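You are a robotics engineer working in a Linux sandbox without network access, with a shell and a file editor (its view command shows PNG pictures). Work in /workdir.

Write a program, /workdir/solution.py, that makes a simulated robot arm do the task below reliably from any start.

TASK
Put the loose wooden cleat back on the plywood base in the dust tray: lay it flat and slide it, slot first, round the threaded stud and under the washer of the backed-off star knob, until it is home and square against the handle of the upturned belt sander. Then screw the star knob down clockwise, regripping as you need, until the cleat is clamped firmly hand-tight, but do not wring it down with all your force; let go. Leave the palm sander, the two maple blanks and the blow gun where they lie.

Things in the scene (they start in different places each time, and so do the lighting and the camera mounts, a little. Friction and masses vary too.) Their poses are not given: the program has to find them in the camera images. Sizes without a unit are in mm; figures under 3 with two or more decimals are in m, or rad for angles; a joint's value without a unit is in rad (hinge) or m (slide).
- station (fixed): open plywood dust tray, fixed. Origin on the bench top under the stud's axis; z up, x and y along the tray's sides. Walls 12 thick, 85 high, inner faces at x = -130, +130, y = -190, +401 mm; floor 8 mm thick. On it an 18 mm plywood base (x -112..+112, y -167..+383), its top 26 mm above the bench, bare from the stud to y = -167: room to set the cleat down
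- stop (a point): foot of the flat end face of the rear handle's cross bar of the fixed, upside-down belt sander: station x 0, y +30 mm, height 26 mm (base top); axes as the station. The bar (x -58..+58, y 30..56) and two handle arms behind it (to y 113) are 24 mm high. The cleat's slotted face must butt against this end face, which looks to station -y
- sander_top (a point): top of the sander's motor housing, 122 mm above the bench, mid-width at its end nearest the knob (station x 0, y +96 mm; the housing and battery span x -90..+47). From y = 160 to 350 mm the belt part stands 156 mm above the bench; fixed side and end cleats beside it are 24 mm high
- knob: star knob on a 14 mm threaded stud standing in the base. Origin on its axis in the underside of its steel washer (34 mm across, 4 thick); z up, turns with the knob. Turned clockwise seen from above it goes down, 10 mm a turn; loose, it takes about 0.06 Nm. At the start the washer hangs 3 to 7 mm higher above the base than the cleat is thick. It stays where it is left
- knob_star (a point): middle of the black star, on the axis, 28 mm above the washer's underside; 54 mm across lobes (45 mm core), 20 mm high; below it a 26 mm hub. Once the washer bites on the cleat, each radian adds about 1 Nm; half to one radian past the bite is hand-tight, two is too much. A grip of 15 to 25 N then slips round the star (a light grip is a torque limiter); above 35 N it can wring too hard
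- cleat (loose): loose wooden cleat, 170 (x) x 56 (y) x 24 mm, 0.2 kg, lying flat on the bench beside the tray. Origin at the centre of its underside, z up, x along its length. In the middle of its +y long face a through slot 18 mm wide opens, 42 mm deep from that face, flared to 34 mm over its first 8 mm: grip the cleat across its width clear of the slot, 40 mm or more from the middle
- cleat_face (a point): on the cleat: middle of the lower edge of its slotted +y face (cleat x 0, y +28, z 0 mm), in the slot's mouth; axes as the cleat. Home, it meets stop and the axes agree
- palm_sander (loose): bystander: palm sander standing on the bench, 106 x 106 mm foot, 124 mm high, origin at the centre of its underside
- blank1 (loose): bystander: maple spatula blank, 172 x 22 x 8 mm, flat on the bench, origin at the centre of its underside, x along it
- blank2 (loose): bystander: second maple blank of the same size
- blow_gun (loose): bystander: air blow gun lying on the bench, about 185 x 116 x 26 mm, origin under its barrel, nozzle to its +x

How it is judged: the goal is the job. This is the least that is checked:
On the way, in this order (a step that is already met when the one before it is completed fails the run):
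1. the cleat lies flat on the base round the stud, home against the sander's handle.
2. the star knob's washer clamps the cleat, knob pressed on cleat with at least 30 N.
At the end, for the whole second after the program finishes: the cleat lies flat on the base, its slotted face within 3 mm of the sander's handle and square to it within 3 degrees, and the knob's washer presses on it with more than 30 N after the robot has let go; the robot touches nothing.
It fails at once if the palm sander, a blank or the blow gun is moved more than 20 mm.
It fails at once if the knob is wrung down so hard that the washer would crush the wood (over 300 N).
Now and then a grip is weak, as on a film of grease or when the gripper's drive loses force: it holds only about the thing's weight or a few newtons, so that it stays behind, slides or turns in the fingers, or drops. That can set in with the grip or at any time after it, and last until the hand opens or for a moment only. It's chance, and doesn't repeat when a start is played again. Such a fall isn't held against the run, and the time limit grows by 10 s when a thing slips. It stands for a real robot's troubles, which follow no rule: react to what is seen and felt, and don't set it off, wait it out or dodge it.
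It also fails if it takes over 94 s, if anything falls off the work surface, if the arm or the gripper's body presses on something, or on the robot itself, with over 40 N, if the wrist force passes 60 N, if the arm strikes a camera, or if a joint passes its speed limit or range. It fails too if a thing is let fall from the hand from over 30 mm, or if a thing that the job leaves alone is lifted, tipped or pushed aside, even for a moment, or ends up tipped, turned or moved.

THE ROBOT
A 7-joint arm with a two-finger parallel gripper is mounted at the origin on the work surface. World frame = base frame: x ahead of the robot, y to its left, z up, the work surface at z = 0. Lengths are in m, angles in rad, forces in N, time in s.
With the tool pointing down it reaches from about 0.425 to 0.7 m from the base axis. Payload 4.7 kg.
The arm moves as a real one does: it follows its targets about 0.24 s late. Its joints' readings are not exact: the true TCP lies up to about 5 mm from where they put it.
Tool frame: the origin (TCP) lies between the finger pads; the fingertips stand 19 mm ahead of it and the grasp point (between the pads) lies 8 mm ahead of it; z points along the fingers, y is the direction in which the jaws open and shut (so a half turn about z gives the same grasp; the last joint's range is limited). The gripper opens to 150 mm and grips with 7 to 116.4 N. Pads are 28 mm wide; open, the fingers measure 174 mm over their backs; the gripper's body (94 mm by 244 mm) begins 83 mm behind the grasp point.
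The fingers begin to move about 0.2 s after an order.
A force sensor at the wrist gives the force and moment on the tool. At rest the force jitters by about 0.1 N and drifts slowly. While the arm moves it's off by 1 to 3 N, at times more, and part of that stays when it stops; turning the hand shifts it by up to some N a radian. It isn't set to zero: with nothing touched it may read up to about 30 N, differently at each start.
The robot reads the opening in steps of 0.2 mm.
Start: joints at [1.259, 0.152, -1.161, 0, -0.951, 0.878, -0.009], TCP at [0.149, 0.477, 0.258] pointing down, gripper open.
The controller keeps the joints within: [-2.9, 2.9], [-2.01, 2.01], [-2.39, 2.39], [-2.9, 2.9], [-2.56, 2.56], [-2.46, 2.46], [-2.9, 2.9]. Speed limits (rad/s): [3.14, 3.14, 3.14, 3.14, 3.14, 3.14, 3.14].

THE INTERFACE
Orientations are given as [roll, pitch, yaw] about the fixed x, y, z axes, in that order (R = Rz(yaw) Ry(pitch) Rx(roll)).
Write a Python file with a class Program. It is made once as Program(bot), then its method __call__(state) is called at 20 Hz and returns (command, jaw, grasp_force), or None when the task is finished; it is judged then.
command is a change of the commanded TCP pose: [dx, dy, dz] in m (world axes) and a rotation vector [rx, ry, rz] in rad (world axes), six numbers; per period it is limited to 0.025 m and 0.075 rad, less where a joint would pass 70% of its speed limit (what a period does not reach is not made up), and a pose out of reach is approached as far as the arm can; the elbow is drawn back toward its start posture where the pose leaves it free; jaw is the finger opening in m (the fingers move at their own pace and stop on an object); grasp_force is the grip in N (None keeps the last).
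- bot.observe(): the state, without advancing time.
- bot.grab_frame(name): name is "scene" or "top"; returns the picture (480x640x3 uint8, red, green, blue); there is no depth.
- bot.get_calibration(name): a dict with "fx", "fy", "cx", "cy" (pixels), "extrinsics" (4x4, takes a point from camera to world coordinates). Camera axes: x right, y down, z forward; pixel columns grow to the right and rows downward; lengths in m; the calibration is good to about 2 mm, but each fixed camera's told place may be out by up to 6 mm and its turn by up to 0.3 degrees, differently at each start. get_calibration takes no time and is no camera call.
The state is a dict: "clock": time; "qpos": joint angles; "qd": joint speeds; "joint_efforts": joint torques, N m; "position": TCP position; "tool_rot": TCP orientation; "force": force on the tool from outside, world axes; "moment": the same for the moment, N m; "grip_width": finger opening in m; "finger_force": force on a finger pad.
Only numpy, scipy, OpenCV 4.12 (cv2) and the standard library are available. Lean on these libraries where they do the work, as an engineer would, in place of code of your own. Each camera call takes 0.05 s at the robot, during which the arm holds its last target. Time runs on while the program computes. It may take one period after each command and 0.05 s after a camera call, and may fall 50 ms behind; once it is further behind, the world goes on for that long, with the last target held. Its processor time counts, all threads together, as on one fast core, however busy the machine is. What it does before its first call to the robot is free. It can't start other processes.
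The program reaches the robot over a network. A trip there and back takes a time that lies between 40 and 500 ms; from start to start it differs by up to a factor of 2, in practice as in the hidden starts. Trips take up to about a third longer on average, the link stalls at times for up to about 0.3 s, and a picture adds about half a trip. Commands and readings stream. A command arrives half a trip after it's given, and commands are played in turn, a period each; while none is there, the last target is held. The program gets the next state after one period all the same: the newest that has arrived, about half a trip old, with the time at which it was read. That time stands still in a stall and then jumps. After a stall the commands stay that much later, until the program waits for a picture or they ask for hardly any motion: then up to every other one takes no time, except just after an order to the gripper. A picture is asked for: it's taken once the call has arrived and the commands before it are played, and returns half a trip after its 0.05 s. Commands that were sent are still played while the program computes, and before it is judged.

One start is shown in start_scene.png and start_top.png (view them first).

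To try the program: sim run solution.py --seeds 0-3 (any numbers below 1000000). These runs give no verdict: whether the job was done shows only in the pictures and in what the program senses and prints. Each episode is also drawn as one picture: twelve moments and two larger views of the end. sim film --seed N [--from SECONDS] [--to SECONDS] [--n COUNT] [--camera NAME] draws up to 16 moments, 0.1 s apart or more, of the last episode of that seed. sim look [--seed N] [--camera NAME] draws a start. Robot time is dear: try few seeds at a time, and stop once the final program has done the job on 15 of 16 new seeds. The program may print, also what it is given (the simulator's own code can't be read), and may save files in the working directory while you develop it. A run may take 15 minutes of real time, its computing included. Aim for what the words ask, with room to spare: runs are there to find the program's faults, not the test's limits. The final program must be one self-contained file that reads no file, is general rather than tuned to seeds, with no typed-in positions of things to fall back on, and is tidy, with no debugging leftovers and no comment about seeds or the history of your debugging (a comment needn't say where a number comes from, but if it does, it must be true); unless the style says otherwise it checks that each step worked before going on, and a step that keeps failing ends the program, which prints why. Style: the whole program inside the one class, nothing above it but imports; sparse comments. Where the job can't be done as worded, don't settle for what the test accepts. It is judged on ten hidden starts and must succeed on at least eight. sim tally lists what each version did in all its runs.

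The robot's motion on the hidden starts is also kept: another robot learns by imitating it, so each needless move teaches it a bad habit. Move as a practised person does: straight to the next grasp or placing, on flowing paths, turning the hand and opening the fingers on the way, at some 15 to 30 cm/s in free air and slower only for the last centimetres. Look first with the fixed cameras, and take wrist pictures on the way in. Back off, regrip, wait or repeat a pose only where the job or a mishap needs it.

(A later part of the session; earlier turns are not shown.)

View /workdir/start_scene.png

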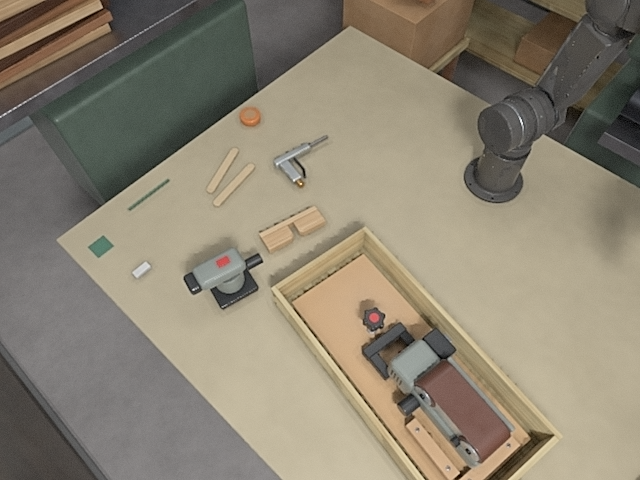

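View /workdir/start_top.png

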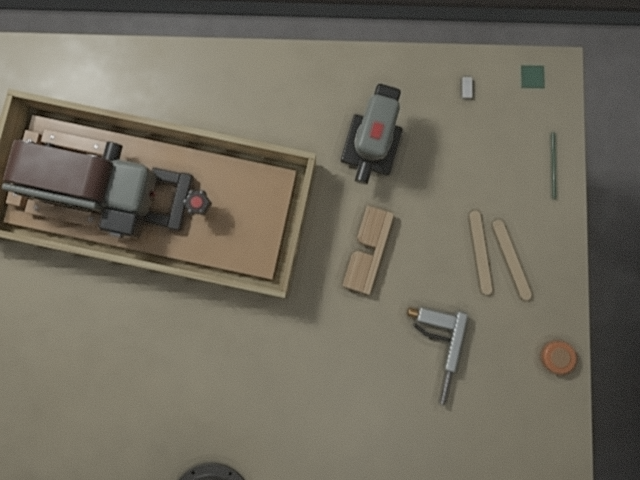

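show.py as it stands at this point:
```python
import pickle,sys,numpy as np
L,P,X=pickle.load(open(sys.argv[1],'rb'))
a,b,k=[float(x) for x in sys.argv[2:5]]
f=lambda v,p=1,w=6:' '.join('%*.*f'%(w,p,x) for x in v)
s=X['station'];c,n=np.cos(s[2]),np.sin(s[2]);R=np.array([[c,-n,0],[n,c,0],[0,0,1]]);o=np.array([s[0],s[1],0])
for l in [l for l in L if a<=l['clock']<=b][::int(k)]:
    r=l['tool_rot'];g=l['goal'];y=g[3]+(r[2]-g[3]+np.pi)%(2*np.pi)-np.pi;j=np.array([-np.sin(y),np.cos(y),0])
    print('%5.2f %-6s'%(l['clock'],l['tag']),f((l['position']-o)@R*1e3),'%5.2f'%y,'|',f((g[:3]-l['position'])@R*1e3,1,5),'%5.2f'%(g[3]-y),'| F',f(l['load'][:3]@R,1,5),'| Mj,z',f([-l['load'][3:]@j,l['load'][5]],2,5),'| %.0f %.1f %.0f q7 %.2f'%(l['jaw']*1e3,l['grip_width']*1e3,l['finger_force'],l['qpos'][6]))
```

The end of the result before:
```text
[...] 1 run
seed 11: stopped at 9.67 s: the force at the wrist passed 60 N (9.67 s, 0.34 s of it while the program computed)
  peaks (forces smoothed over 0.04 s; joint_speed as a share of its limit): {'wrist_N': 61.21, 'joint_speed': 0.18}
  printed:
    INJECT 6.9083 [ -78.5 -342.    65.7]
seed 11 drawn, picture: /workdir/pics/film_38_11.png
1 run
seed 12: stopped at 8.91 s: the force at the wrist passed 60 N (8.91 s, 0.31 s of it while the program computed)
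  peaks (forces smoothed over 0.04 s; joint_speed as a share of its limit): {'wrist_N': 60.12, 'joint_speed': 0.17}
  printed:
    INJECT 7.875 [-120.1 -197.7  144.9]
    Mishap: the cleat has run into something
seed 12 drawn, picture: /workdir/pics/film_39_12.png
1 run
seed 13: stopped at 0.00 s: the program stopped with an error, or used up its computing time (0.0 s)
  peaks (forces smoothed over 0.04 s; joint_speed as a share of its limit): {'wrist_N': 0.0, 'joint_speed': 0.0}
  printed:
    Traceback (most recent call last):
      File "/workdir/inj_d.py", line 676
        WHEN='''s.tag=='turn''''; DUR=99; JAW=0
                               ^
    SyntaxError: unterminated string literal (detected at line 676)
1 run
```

```bash
cd /workdir; sim film --seed 10 --from 8.2 --to 10.4 --n 12;  sim film --seed 11 --from 7 --to 9.67 --n 12; sim film --seed 12 --from 7.8 --to 8.9 --n 8; python3 show.py data/r_19045237.pkl 7.8 10.5 1; ls -t pics | head -3
```

View /workdir/pics/film_37_10.png

View /workdir/pics/film_38_11.png

View /workdir/pics/film_39_12.png

```text
picture: /workdir/pics/part_2_10.png
picture: /workdir/pics/part_3_11.png
picture: /workdir/pics/part_4_12.png
 7.84 carry   -95.8 -457.1   92.5 -2.81 |  -4.6  61.4  49.2 -0.08 | F   1.4  -0.6  -1.0 | Mj,z  0.06  0.02 | 40 56.3 36 q7 -1.06
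 7.89 carry   -98.3 -455.0  102.3 -2.81 |  -0.0  71.1  39.6 -0.09 | F  -1.5  -1.8  -2.1 | Mj,z  0.26 -0.00 | 40 56.3 36 q7 -1.06
 7.92 carry   -99.6 -452.5  108.7 -2.82 |   3.4  80.4  33.3 -0.10 | F   0.1  -4.1  -0.5 | Mj,z  0.28 -0.02 | 40 56.3 36 q7 -1.05
 7.97 carry  -100.7 -446.7  117.6 -2.82 |   6.7  86.4  24.4 -0.11 | F  -1.1  -3.1  -1.7 | Mj,z  0.23 -0.00 | 40 56.3 36 q7 -1.03
 8.03 carry  -100.6 -438.1  127.8 -2.83 |   8.9  89.5  14.2 -0.12 | F  -0.6  -2.0  -1.3 | Mj,z  0.18 -0.01 | 40 56.3 36 q7 -1.01
 8.09 carry   -99.2 -428.1  136.4 -2.85 |   9.8  91.1   5.6 -0.13 | F  -0.7   0.3   1.5 | Mj,z  0.20 -0.01 | 40 56.3 36 q7 -0.98
 8.14 carry   -97.8 -418.3  140.7 -2.86 |  10.7  93.0   1.3 -0.13 | F  -0.6   1.3  -0.4 | Mj,z  0.11 -0.02 | 40 56.3 36 q7 -0.95
 8.19 carry   -96.8 -407.4  143.2 -2.88 |  12.1  93.7  -1.2 -0.14 | F  -2.1   0.8  -0.1 | Mj,z  0.06 -0.03 | 40 56.4 7 q7 -0.92
 8.24 carry   -96.2 -395.7  145.0 -2.89 |  13.9  93.6  -3.0 -0.15 | F  -1.3   1.2   0.2 | Mj,z  0.09  0.00 | 40 56.0 7 q7 -0.89
 8.28 carry   -95.7 -387.8  145.8 -2.89 |  16.0  97.2  -3.8 -0.16 | F  -0.5   0.7  -1.0 | Mj,z  0.08  0.01 | 40 56.0 7 q7 -0.87
 8.34 carry   -94.8 -371.7  146.8 -2.92 |  17.6  92.7  -4.8 -0.16 | F  -1.5   0.8  -0.2 | Mj,z  0.26 -0.00 | 40 56.0 7 q7 -0.82
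 8.38 carry   -93.3 -362.1  147.1 -2.93 |  18.6  94.5  -5.1 -0.17 | F  -1.1   1.3  -1.7 | Mj,z  0.18 -0.00 | 40 56.0 7 q7 -0.79
 8.43 carry   -90.7 -350.7  147.6 -2.95 |  18.6  94.6  -5.6 -0.17 | F  -0.4   0.2  -1.2 | Mj,z  0.05  0.00 | 40 56.0 7 q7 -0.75
 8.48 carry   -88.3 -339.2  148.0 -2.97 |  18.8  94.6  -6.0 -0.17 | F   0.6  -0.5  -0.8 | Mj,z  0.06 -0.01 | 40 56.0 7 q7 -0.71
 8.54 carry   -85.6 -325.7  148.2 -2.99 |  18.7  92.5  -6.2 -0.17 | F   0.1  -0.2  -2.6 | Mj,z  0.07  0.00 | 40 56.0 7 q7 -0.66
 8.58 carry   -83.7 -316.1  148.2 -3.01 |  19.3  94.4  -6.2 -0.17 | F  -1.2  -0.7  -1.1 | Mj,z  0.08  0.00 | 40 56.0 7 q7 -0.63
 8.64 carry   -80.8 -302.6  148.3 -3.03 |  18.9  92.5  -6.3 -0.17 | F  -1.9   0.3   0.0 | Mj,z  0.07 -0.01 | 40 56.0 7 q7 -0.58
 8.68 carry   -78.7 -293.0  148.4 -3.05 |  19.2  94.5  -6.4 -0.17 | F  -1.0  -0.2  -2.3 | Mj,z  0.07 -0.01 | 40 56.0 7 q7 -0.54
 8.73 carry   -76.2 -281.5  148.4 -3.07 |  19.0  94.7  -6.4 -0.17 | F  -0.4   0.3  -2.2 | Mj,z  0.08  0.00 | 40 56.0 7 q7 -0.50
 8.78 carry   -73.6 -270.1  148.4 -3.09 |  18.5  95.0  -6.4 -0.17 | F   0.2   0.2  -3.4 | Mj,z  0.08 -0.01 | 40 56.0 7 q7 -0.46
 8.84 carry   -70.6 -256.7  148.4 -3.12 |  17.3  93.6  -6.4 -0.16 | F  -1.4   0.7  -2.5 | Mj,z  0.06 -0.00 | 40 56.0 7 q7 -0.41
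 8.87 carry   -69.4 -251.0  148.4 -3.13 |  17.3 100.2  -6.4 -0.15 | F  -0.8   1.3  -1.6 | Mj,z  0.26 -0.01 | 40 56.0 7 q7 -0.38
 8.94 carry   -65.8 -238.6  148.6 -3.17 |  13.8  99.4 -10.4 -0.11 | F  -4.5 -14.7  -1.8 | Mj,z  0.75 -0.43 | 40 57.0 7 q7 -0.31
 8.99 carry   -63.1 -227.7  148.6 -3.19 |  11.1  96.6 -19.8 -0.09 | F  -2.1  -7.2   0.4 | Mj,z  0.52 -0.48 | 40 59.2 8 q7 -0.27
 9.04 carry   -60.5 -216.2  148.7 -3.21 |   8.5  91.7 -30.5 -0.07 | F  -1.0  -4.6   0.0 | Mj,z  0.35 -0.45 | 40 64.0 7 q7 -0.23
 9.09 carry   -58.2 -204.8  148.8 -3.23 |   6.2  85.6 -41.1 -0.05 | F  -0.5  -4.8   1.8 | Mj,z  0.26 -0.38 | 40 68.0 7 q7 -0.19
 9.13 carry   -57.2 -194.6  148.5 -3.24 |   5.2  79.9 -50.6 -0.04 | F   0.4  -3.2  -0.0 | Mj,z  0.26 -0.40 | 40 70.4 7 q7 -0.16
 9.19 carry   -58.2 -180.7  148.3 -3.26 |   6.2  69.7 -59.3 -0.02 | F  -0.9  -5.1   3.2 | Mj,z  0.32 -0.39 | 40 71.8 8 q7 -0.12
 9.24 carry   -57.6 -169.0  147.2 -3.27 |   5.6  61.2 -66.2 -0.02 | F  -2.4  -0.3   2.1 | Mj,z  0.34  0.00 | 40 63.9 1 q7 -0.09
 9.28 carry   -53.7 -157.3  145.1 -3.27 |   1.7  52.3 -71.2 -0.01 | F  -0.1  -1.4   0.7 | Mj,z -0.02 -0.02 | 40 50.1 0 q7 -0.07
 9.32 letgo   -49.8 -146.8  141.3 -3.27 |  -1.7  32.3 -52.2 -0.01 | F   0.3  -3.6   0.4 | Mj,z -0.03 -0.02 | 75 44.2 0 q7 -0.05
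 9.39 letgo   -47.5 -130.7  132.2 -3.27 |  -3.5   6.7 -27.7 -0.01 | F  -0.1   0.8   1.1 | Mj,z -0.08 -0.01 | 75 41.1 0 q7 -0.02
 9.43 letgo   -48.3 -123.1  125.4 -3.27 |  -2.2 -10.4  -5.6 -0.01 | F  -0.2   5.3   0.8 | Mj,z  0.01  0.01 | 75 40.5 0 q7 -0.01
 9.47 letgo   -48.9 -120.4  119.5 -3.27 |  -1.1 -22.5  15.6 -0.01 | F  -0.0  -1.5   0.4 | Mj,z  0.03 -0.01 | 75 40.1 0 q7 -0.00
 9.54 letgo   -49.9 -114.6  104.9 -3.27 |   0.0 -32.3  36.5  0.00 | F  -0.1   1.8  -1.4 | Mj,z -0.05 -0.02 | 75 40.0 0 q7 0.01
 9.59 letgo   -51.1 -111.3   97.9 -3.27 |   1.3 -35.5  43.4  0.00 | F   0.2   5.9  -4.7 | Mj,z -0.04  0.00 | 75 40.0 0 q7 0.02
 9.63 letgo   -52.3 -112.5   96.9 -3.27 |   2.5 -34.4  44.4  0.00 | F  -0.2   2.5  -3.0 | Mj,z  0.02  0.02 | 75 40.0 0 q7 0.02
 9.68 letgo   -52.8 -114.9   98.7 -3.27 |   3.0 -32.0  42.7  0.00 | F  -0.4   1.4   0.3 | Mj,z -0.01  0.00 | 75 41.5 0 q7 0.01
 9.74 letgo   -53.4 -120.7  102.4 -3.27 |   3.6 -26.1  39.0 -0.00 | F   0.6   1.7  -3.1 | Mj,z -0.04 -0.00 | 75 51.9 0 q7 -0.00
 9.79 clear   -53.3 -127.2  109.4 -3.27 |   3.5 -19.6  33.2  0.00 | F  -0.6  -0.5  -0.7 | Mj,z  0.01 -0.00 | 75 62.2 0 q7 -0.01
 9.82 clear   -52.6 -131.5  115.4 -3.27 |   2.7 -15.3  28.9  0.00 | F  -1.7   0.2   1.7 | Mj,z  0.03  0.02 | 75 68.4 0 q7 -0.02
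 9.89 clear   -49.9 -139.9  125.5 -3.28 |   0.0  -7.0  20.6  0.01 | F   0.6   0.7   1.6 | Mj,z -0.03 -0.01 | 75 73.3 0 q7 -0.03
 9.94 clear   -48.1 -145.8  130.2 -3.28 |  -1.7  -1.0  17.6  0.01 | F  -0.7  -2.2   1.5 | Mj,z -0.03 -0.02 | 75 74.4 0 q7 -0.03
 9.98 clear   -47.2 -150.5  132.8 -3.29 |  -2.6   3.7  16.8  0.01 | F   1.3  -2.2   0.3 | Mj,z -0.16 -0.02 | 75 74.7 0 q7 -0.03
10.04 clear   -48.0 -149.5  135.7 -3.28 |  -1.8   2.7  15.6  0.01 | F  -0.9  -1.0  -0.1 | Mj,z  0.02 -0.01 | 75 74.9 0 q7 -0.04
10.07 clear   -48.6 -147.4  137.0 -3.28 |  -1.3   0.6  17.3  0.01 | F  -0.2   6.7   0.6 | Mj,z -0.03 -0.02 | 75 75.0 0 q7 -0.04
10.13 clear   -49.2 -146.1  139.1 -3.28 |  -0.6  -0.8  19.5  0.00 | F  -0.1   4.5   0.7 | Mj,z -0.01 -0.02 | 75 75.0 0 q7 -0.04
10.19 clear   -49.3 -145.0  141.4 -3.27 |  -0.5  -1.8  22.7  0.00 | F  -0.1  -1.6   0.3 | Mj,z -0.01  0.00 | 75 75.0 0 q7 -0.04
10.22 clear   -49.3 -144.4  142.8 -3.27 |  -0.5  -2.5  28.1 -0.00 | F  -0.1   1.0   0.8 | Mj,z -0.02 -0.01 | 75 75.0 0 q7 -0.04
10.28 clear   -49.4 -143.6  145.1 -3.27 |  -0.5  -3.2  33.8 -0.00 | F  -0.2  -0.5   0.5 | Mj,z -0.01  0.01 | 75 75.0 0 q7 -0.05
10.34 clear   -49.5 -143.1  147.5 -3.27 |  -0.3  -3.8  40.6 -0.01 | F   0.3   1.2  -0.3 | Mj,z -0.01 -0.00 | 75 75.0 0 q7 -0.05
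10.38 clear   -49.7 -142.9  149.0 -3.27 |  -0.2  -3.9  49.5 -0.01 | F   1.1   0.5  -0.4 | Mj,z -0.02 -0.01 | 75 75.0 0 q7 -0.05
10.43 clear   -49.8 -142.9  152.5 -3.27 |  -0.0  -4.0  57.8 -0.01 | F   0.7  -0.1  -0.6 | Mj,z -0.00 -0.00 | 75 75.0 0 q7 -0.05
10.48 clear   -49.9 -143.1  156.5 -3.27 |  -0.5  -2.5  66.3 -0.00 | F   1.0  -0.2  -0.8 | Mj,z -0.01  0.01 | 75 75.0 0 q7 -0.05
part_4_12.png
part_3_11.png
part_2_10.png
```

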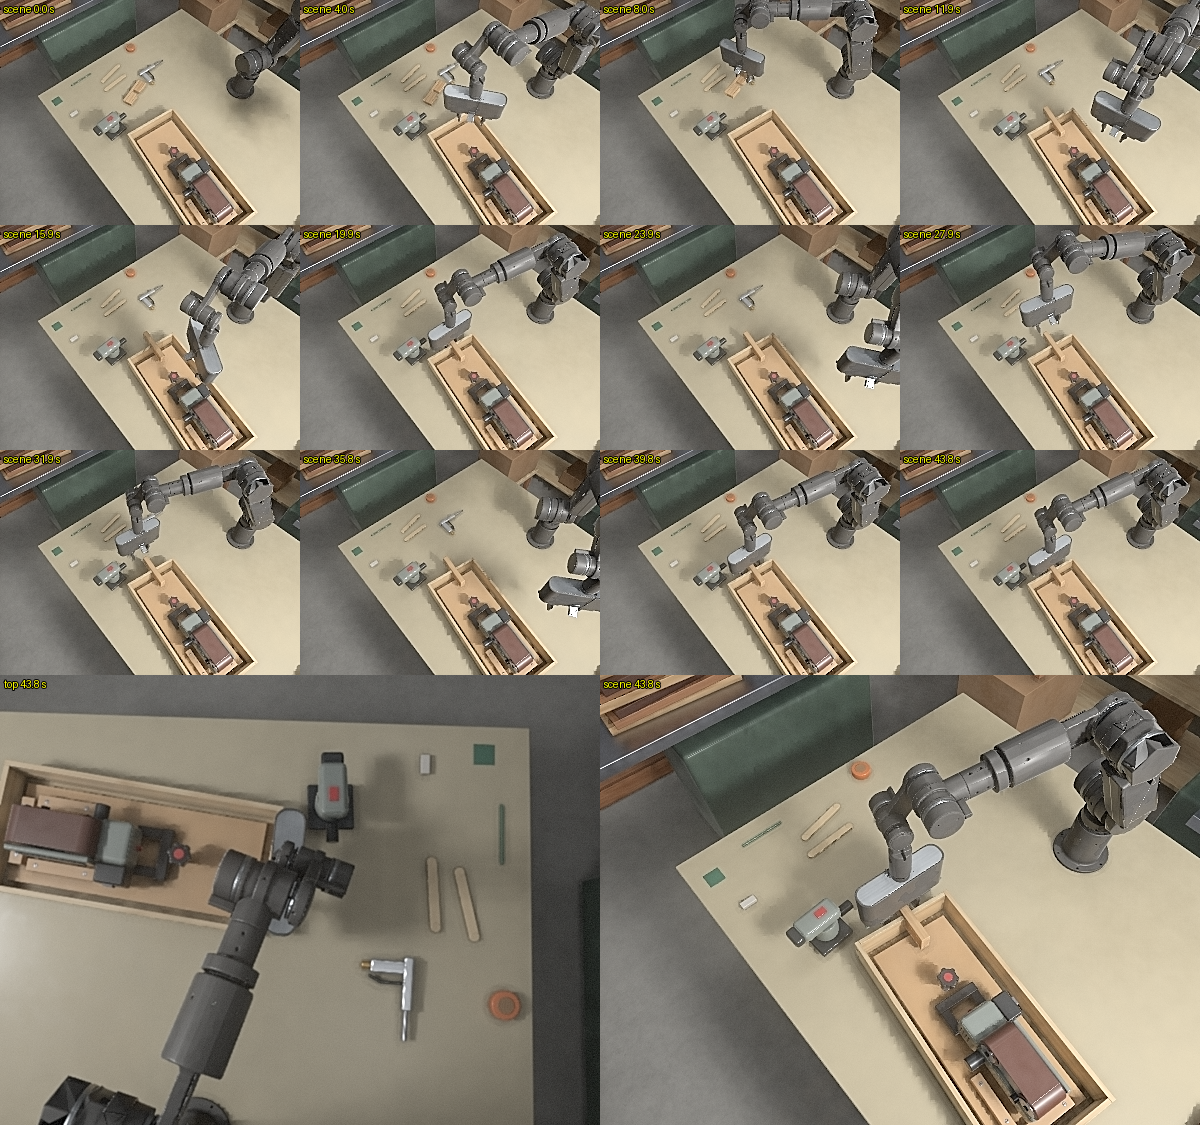

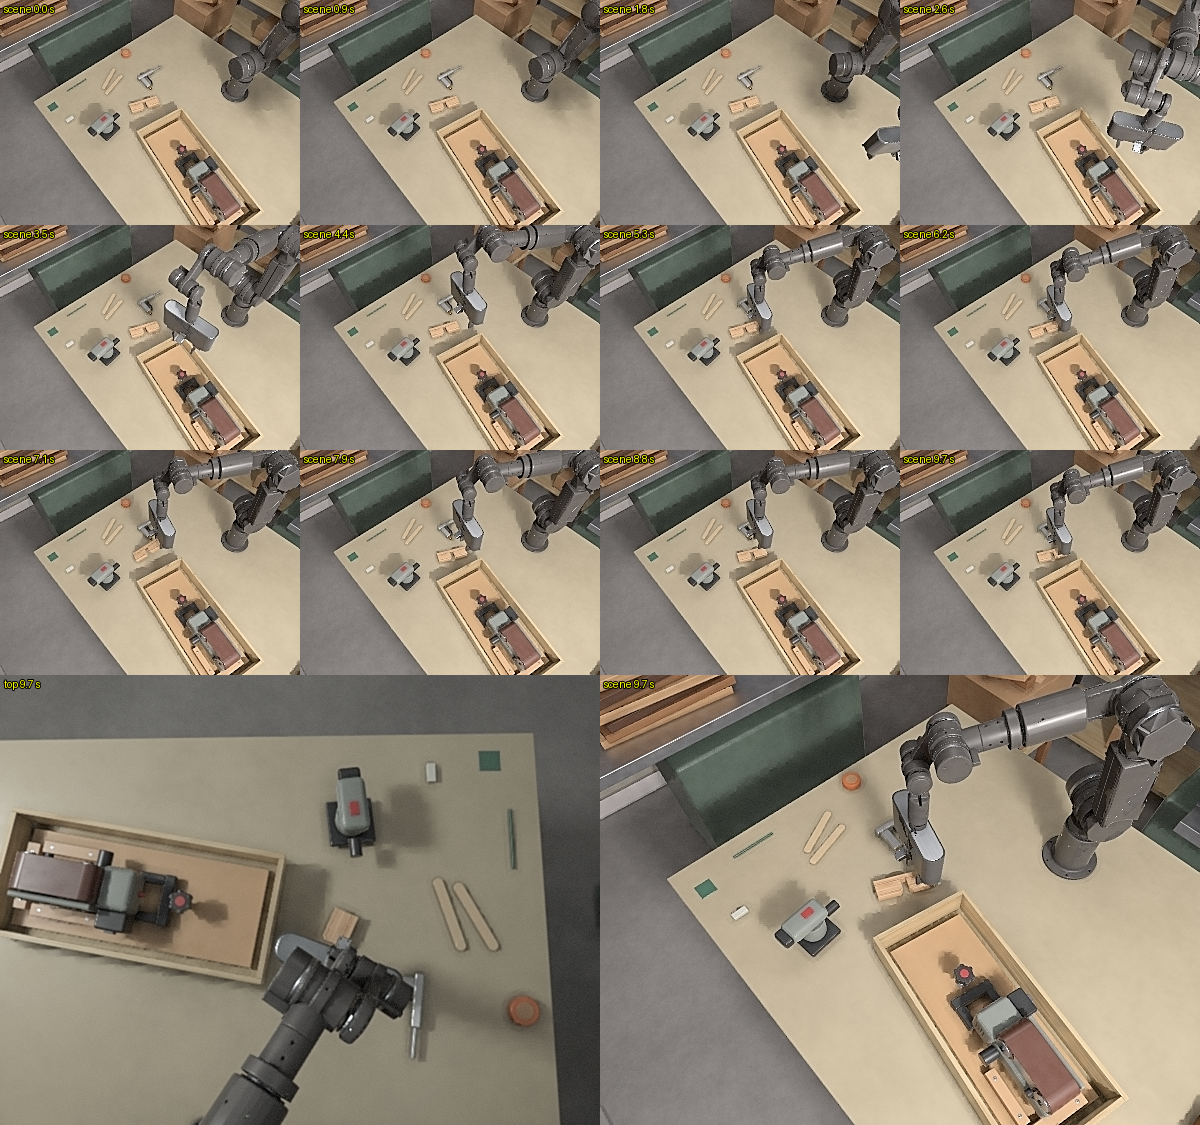

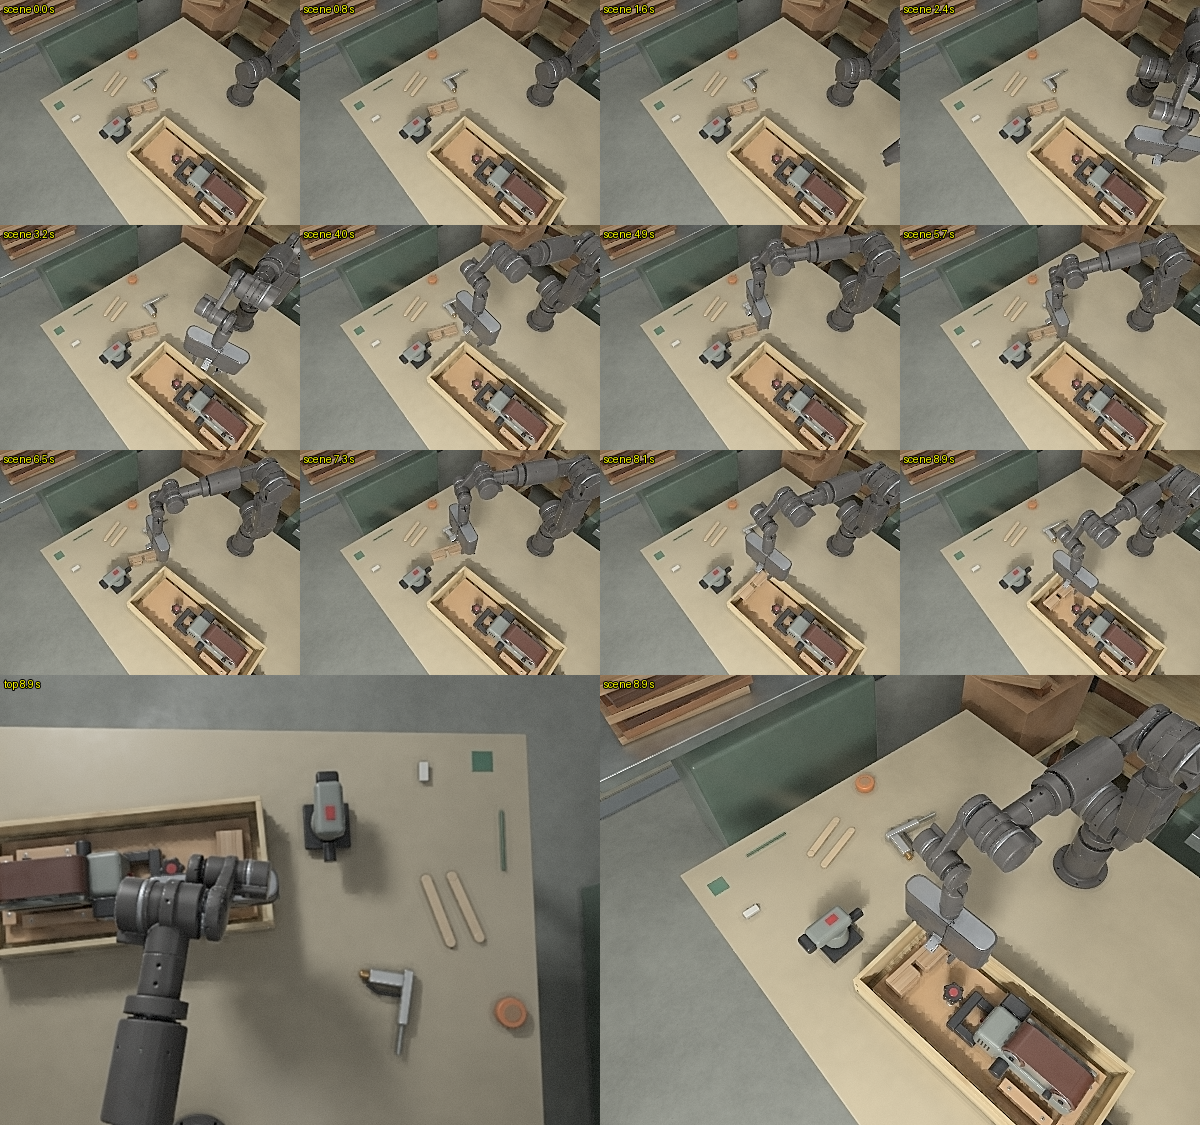

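```bash
cd /workdir; cat > t13.py <<'E'
import pickle,glob,numpy as np
np.set_printoptions(precision=3,suppress=True,linewidth=220)
from scipy.spatial.transform import Rotation as Ro
out=[]
for f in sorted(glob.glob('data/r_18[6-9]*.pkl')+glob.glob('data/r_19*.pkl')):
    L,P,X=pickle.load(open(f,'rb'))
    n=[i for i,l in enumerate(L) if l['tag'] not in('start','pick','carry')][0];L=L[:n]
    t=np.array([l['clock'] for l in L]);k=np.r_[True,np.diff(t)>0.02];L=[l for l,q in zip(L,k) if q];t=t[k]
    p=np.array([l['position'] for l in L]);yaw=np.unwrap([l['tool_rot'][2] for l in L])
    M=np.array([l['moment'][0]+1j*l['moment'][1] for l in L]);F=np.array([l['force'][0]+1j*l['force'][1] for l in L])
    pc=p[:,0]+1j*p[:,1]
    d2=lambda x:np.gradient(np.gradient(x,t),t)
    zax=Ro.from_euler('xyz',[l['tool_rot'] for l in L]).as_matrix()[:,:,2];zc=zax[:,0]+1j*zax[:,1]
    sm=lambda x:np.convolve(x,np.ones(5)/5,'same')
    pick=np.array([l['tag']=='pick' for l in L]);car=np.array([l['tag']=='carry' for l in L])&(p[:,2]>.05);car[-3:]=False
    pk=pick&(t<t[pick][-1]-.3);pk[:3]=False
    A=np.stack([yaw*0+1,np.exp(1j*yaw),1j*sm(d2(pc)),1j*sm(d2(zc)),1j*sm(zc)],1);m=sm(M)
    res=[]
    for cols in([0,1],[0,1,2],[0,1,2,3]):
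        c=np.linalg.lstsq(A[pk][:,cols],m[pk],rcond=None)[0];r=m-A[:,cols]@c;r-=r[pk][-3:].mean()
        lv=-(r*np.exp(-1j*yaw)).imag[car]
        res.append('rms %.3f lever %.2f..%.2f sd %.3f'%(np.std(r[pk]),lv.min(),lv.max(),lv.std()))
    print(f[7:15],res,c[2:])
E
python3 t13.py
```

```text
18620114 ['rms 0.032 lever 0.15..0.25 sd 0.033', 'rms 0.015 lever 0.18..0.24 sd 0.015', 'rms 0.013 lever 0.17..0.25 sd 0.020'] [ 0.199-0.018j -0.053-0.02j ]
18620239 ['rms 0.035 lever 0.12..0.27 sd 0.034', 'rms 0.032 lever 0.12..0.22 sd 0.024', 'rms 0.031 lever 0.13..0.22 sd 0.023'] [ 0.066-0.045j -0.009+0.028j]
18621002 ['rms 0.029 lever 0.03..0.15 sd 0.030', 'rms 0.028 lever 0.03..0.14 sd 0.028', 'rms 0.027 lever 0.01..0.14 sd 0.034'] [ 0.032-0.031j -0.065+0.029j]
Traceback (most recent call last):
  File "/workdir/t13.py", line 22, in <module>
    res.append('rms %.3f lever %.2f..%.2f sd %.3f'%(np.std(r[pk]),lv.min(),lv.max(),lv.std()))
                                                                  ~~~~~~^^
ValueError: zero-size array to reduction operation minimum which has no identity
```

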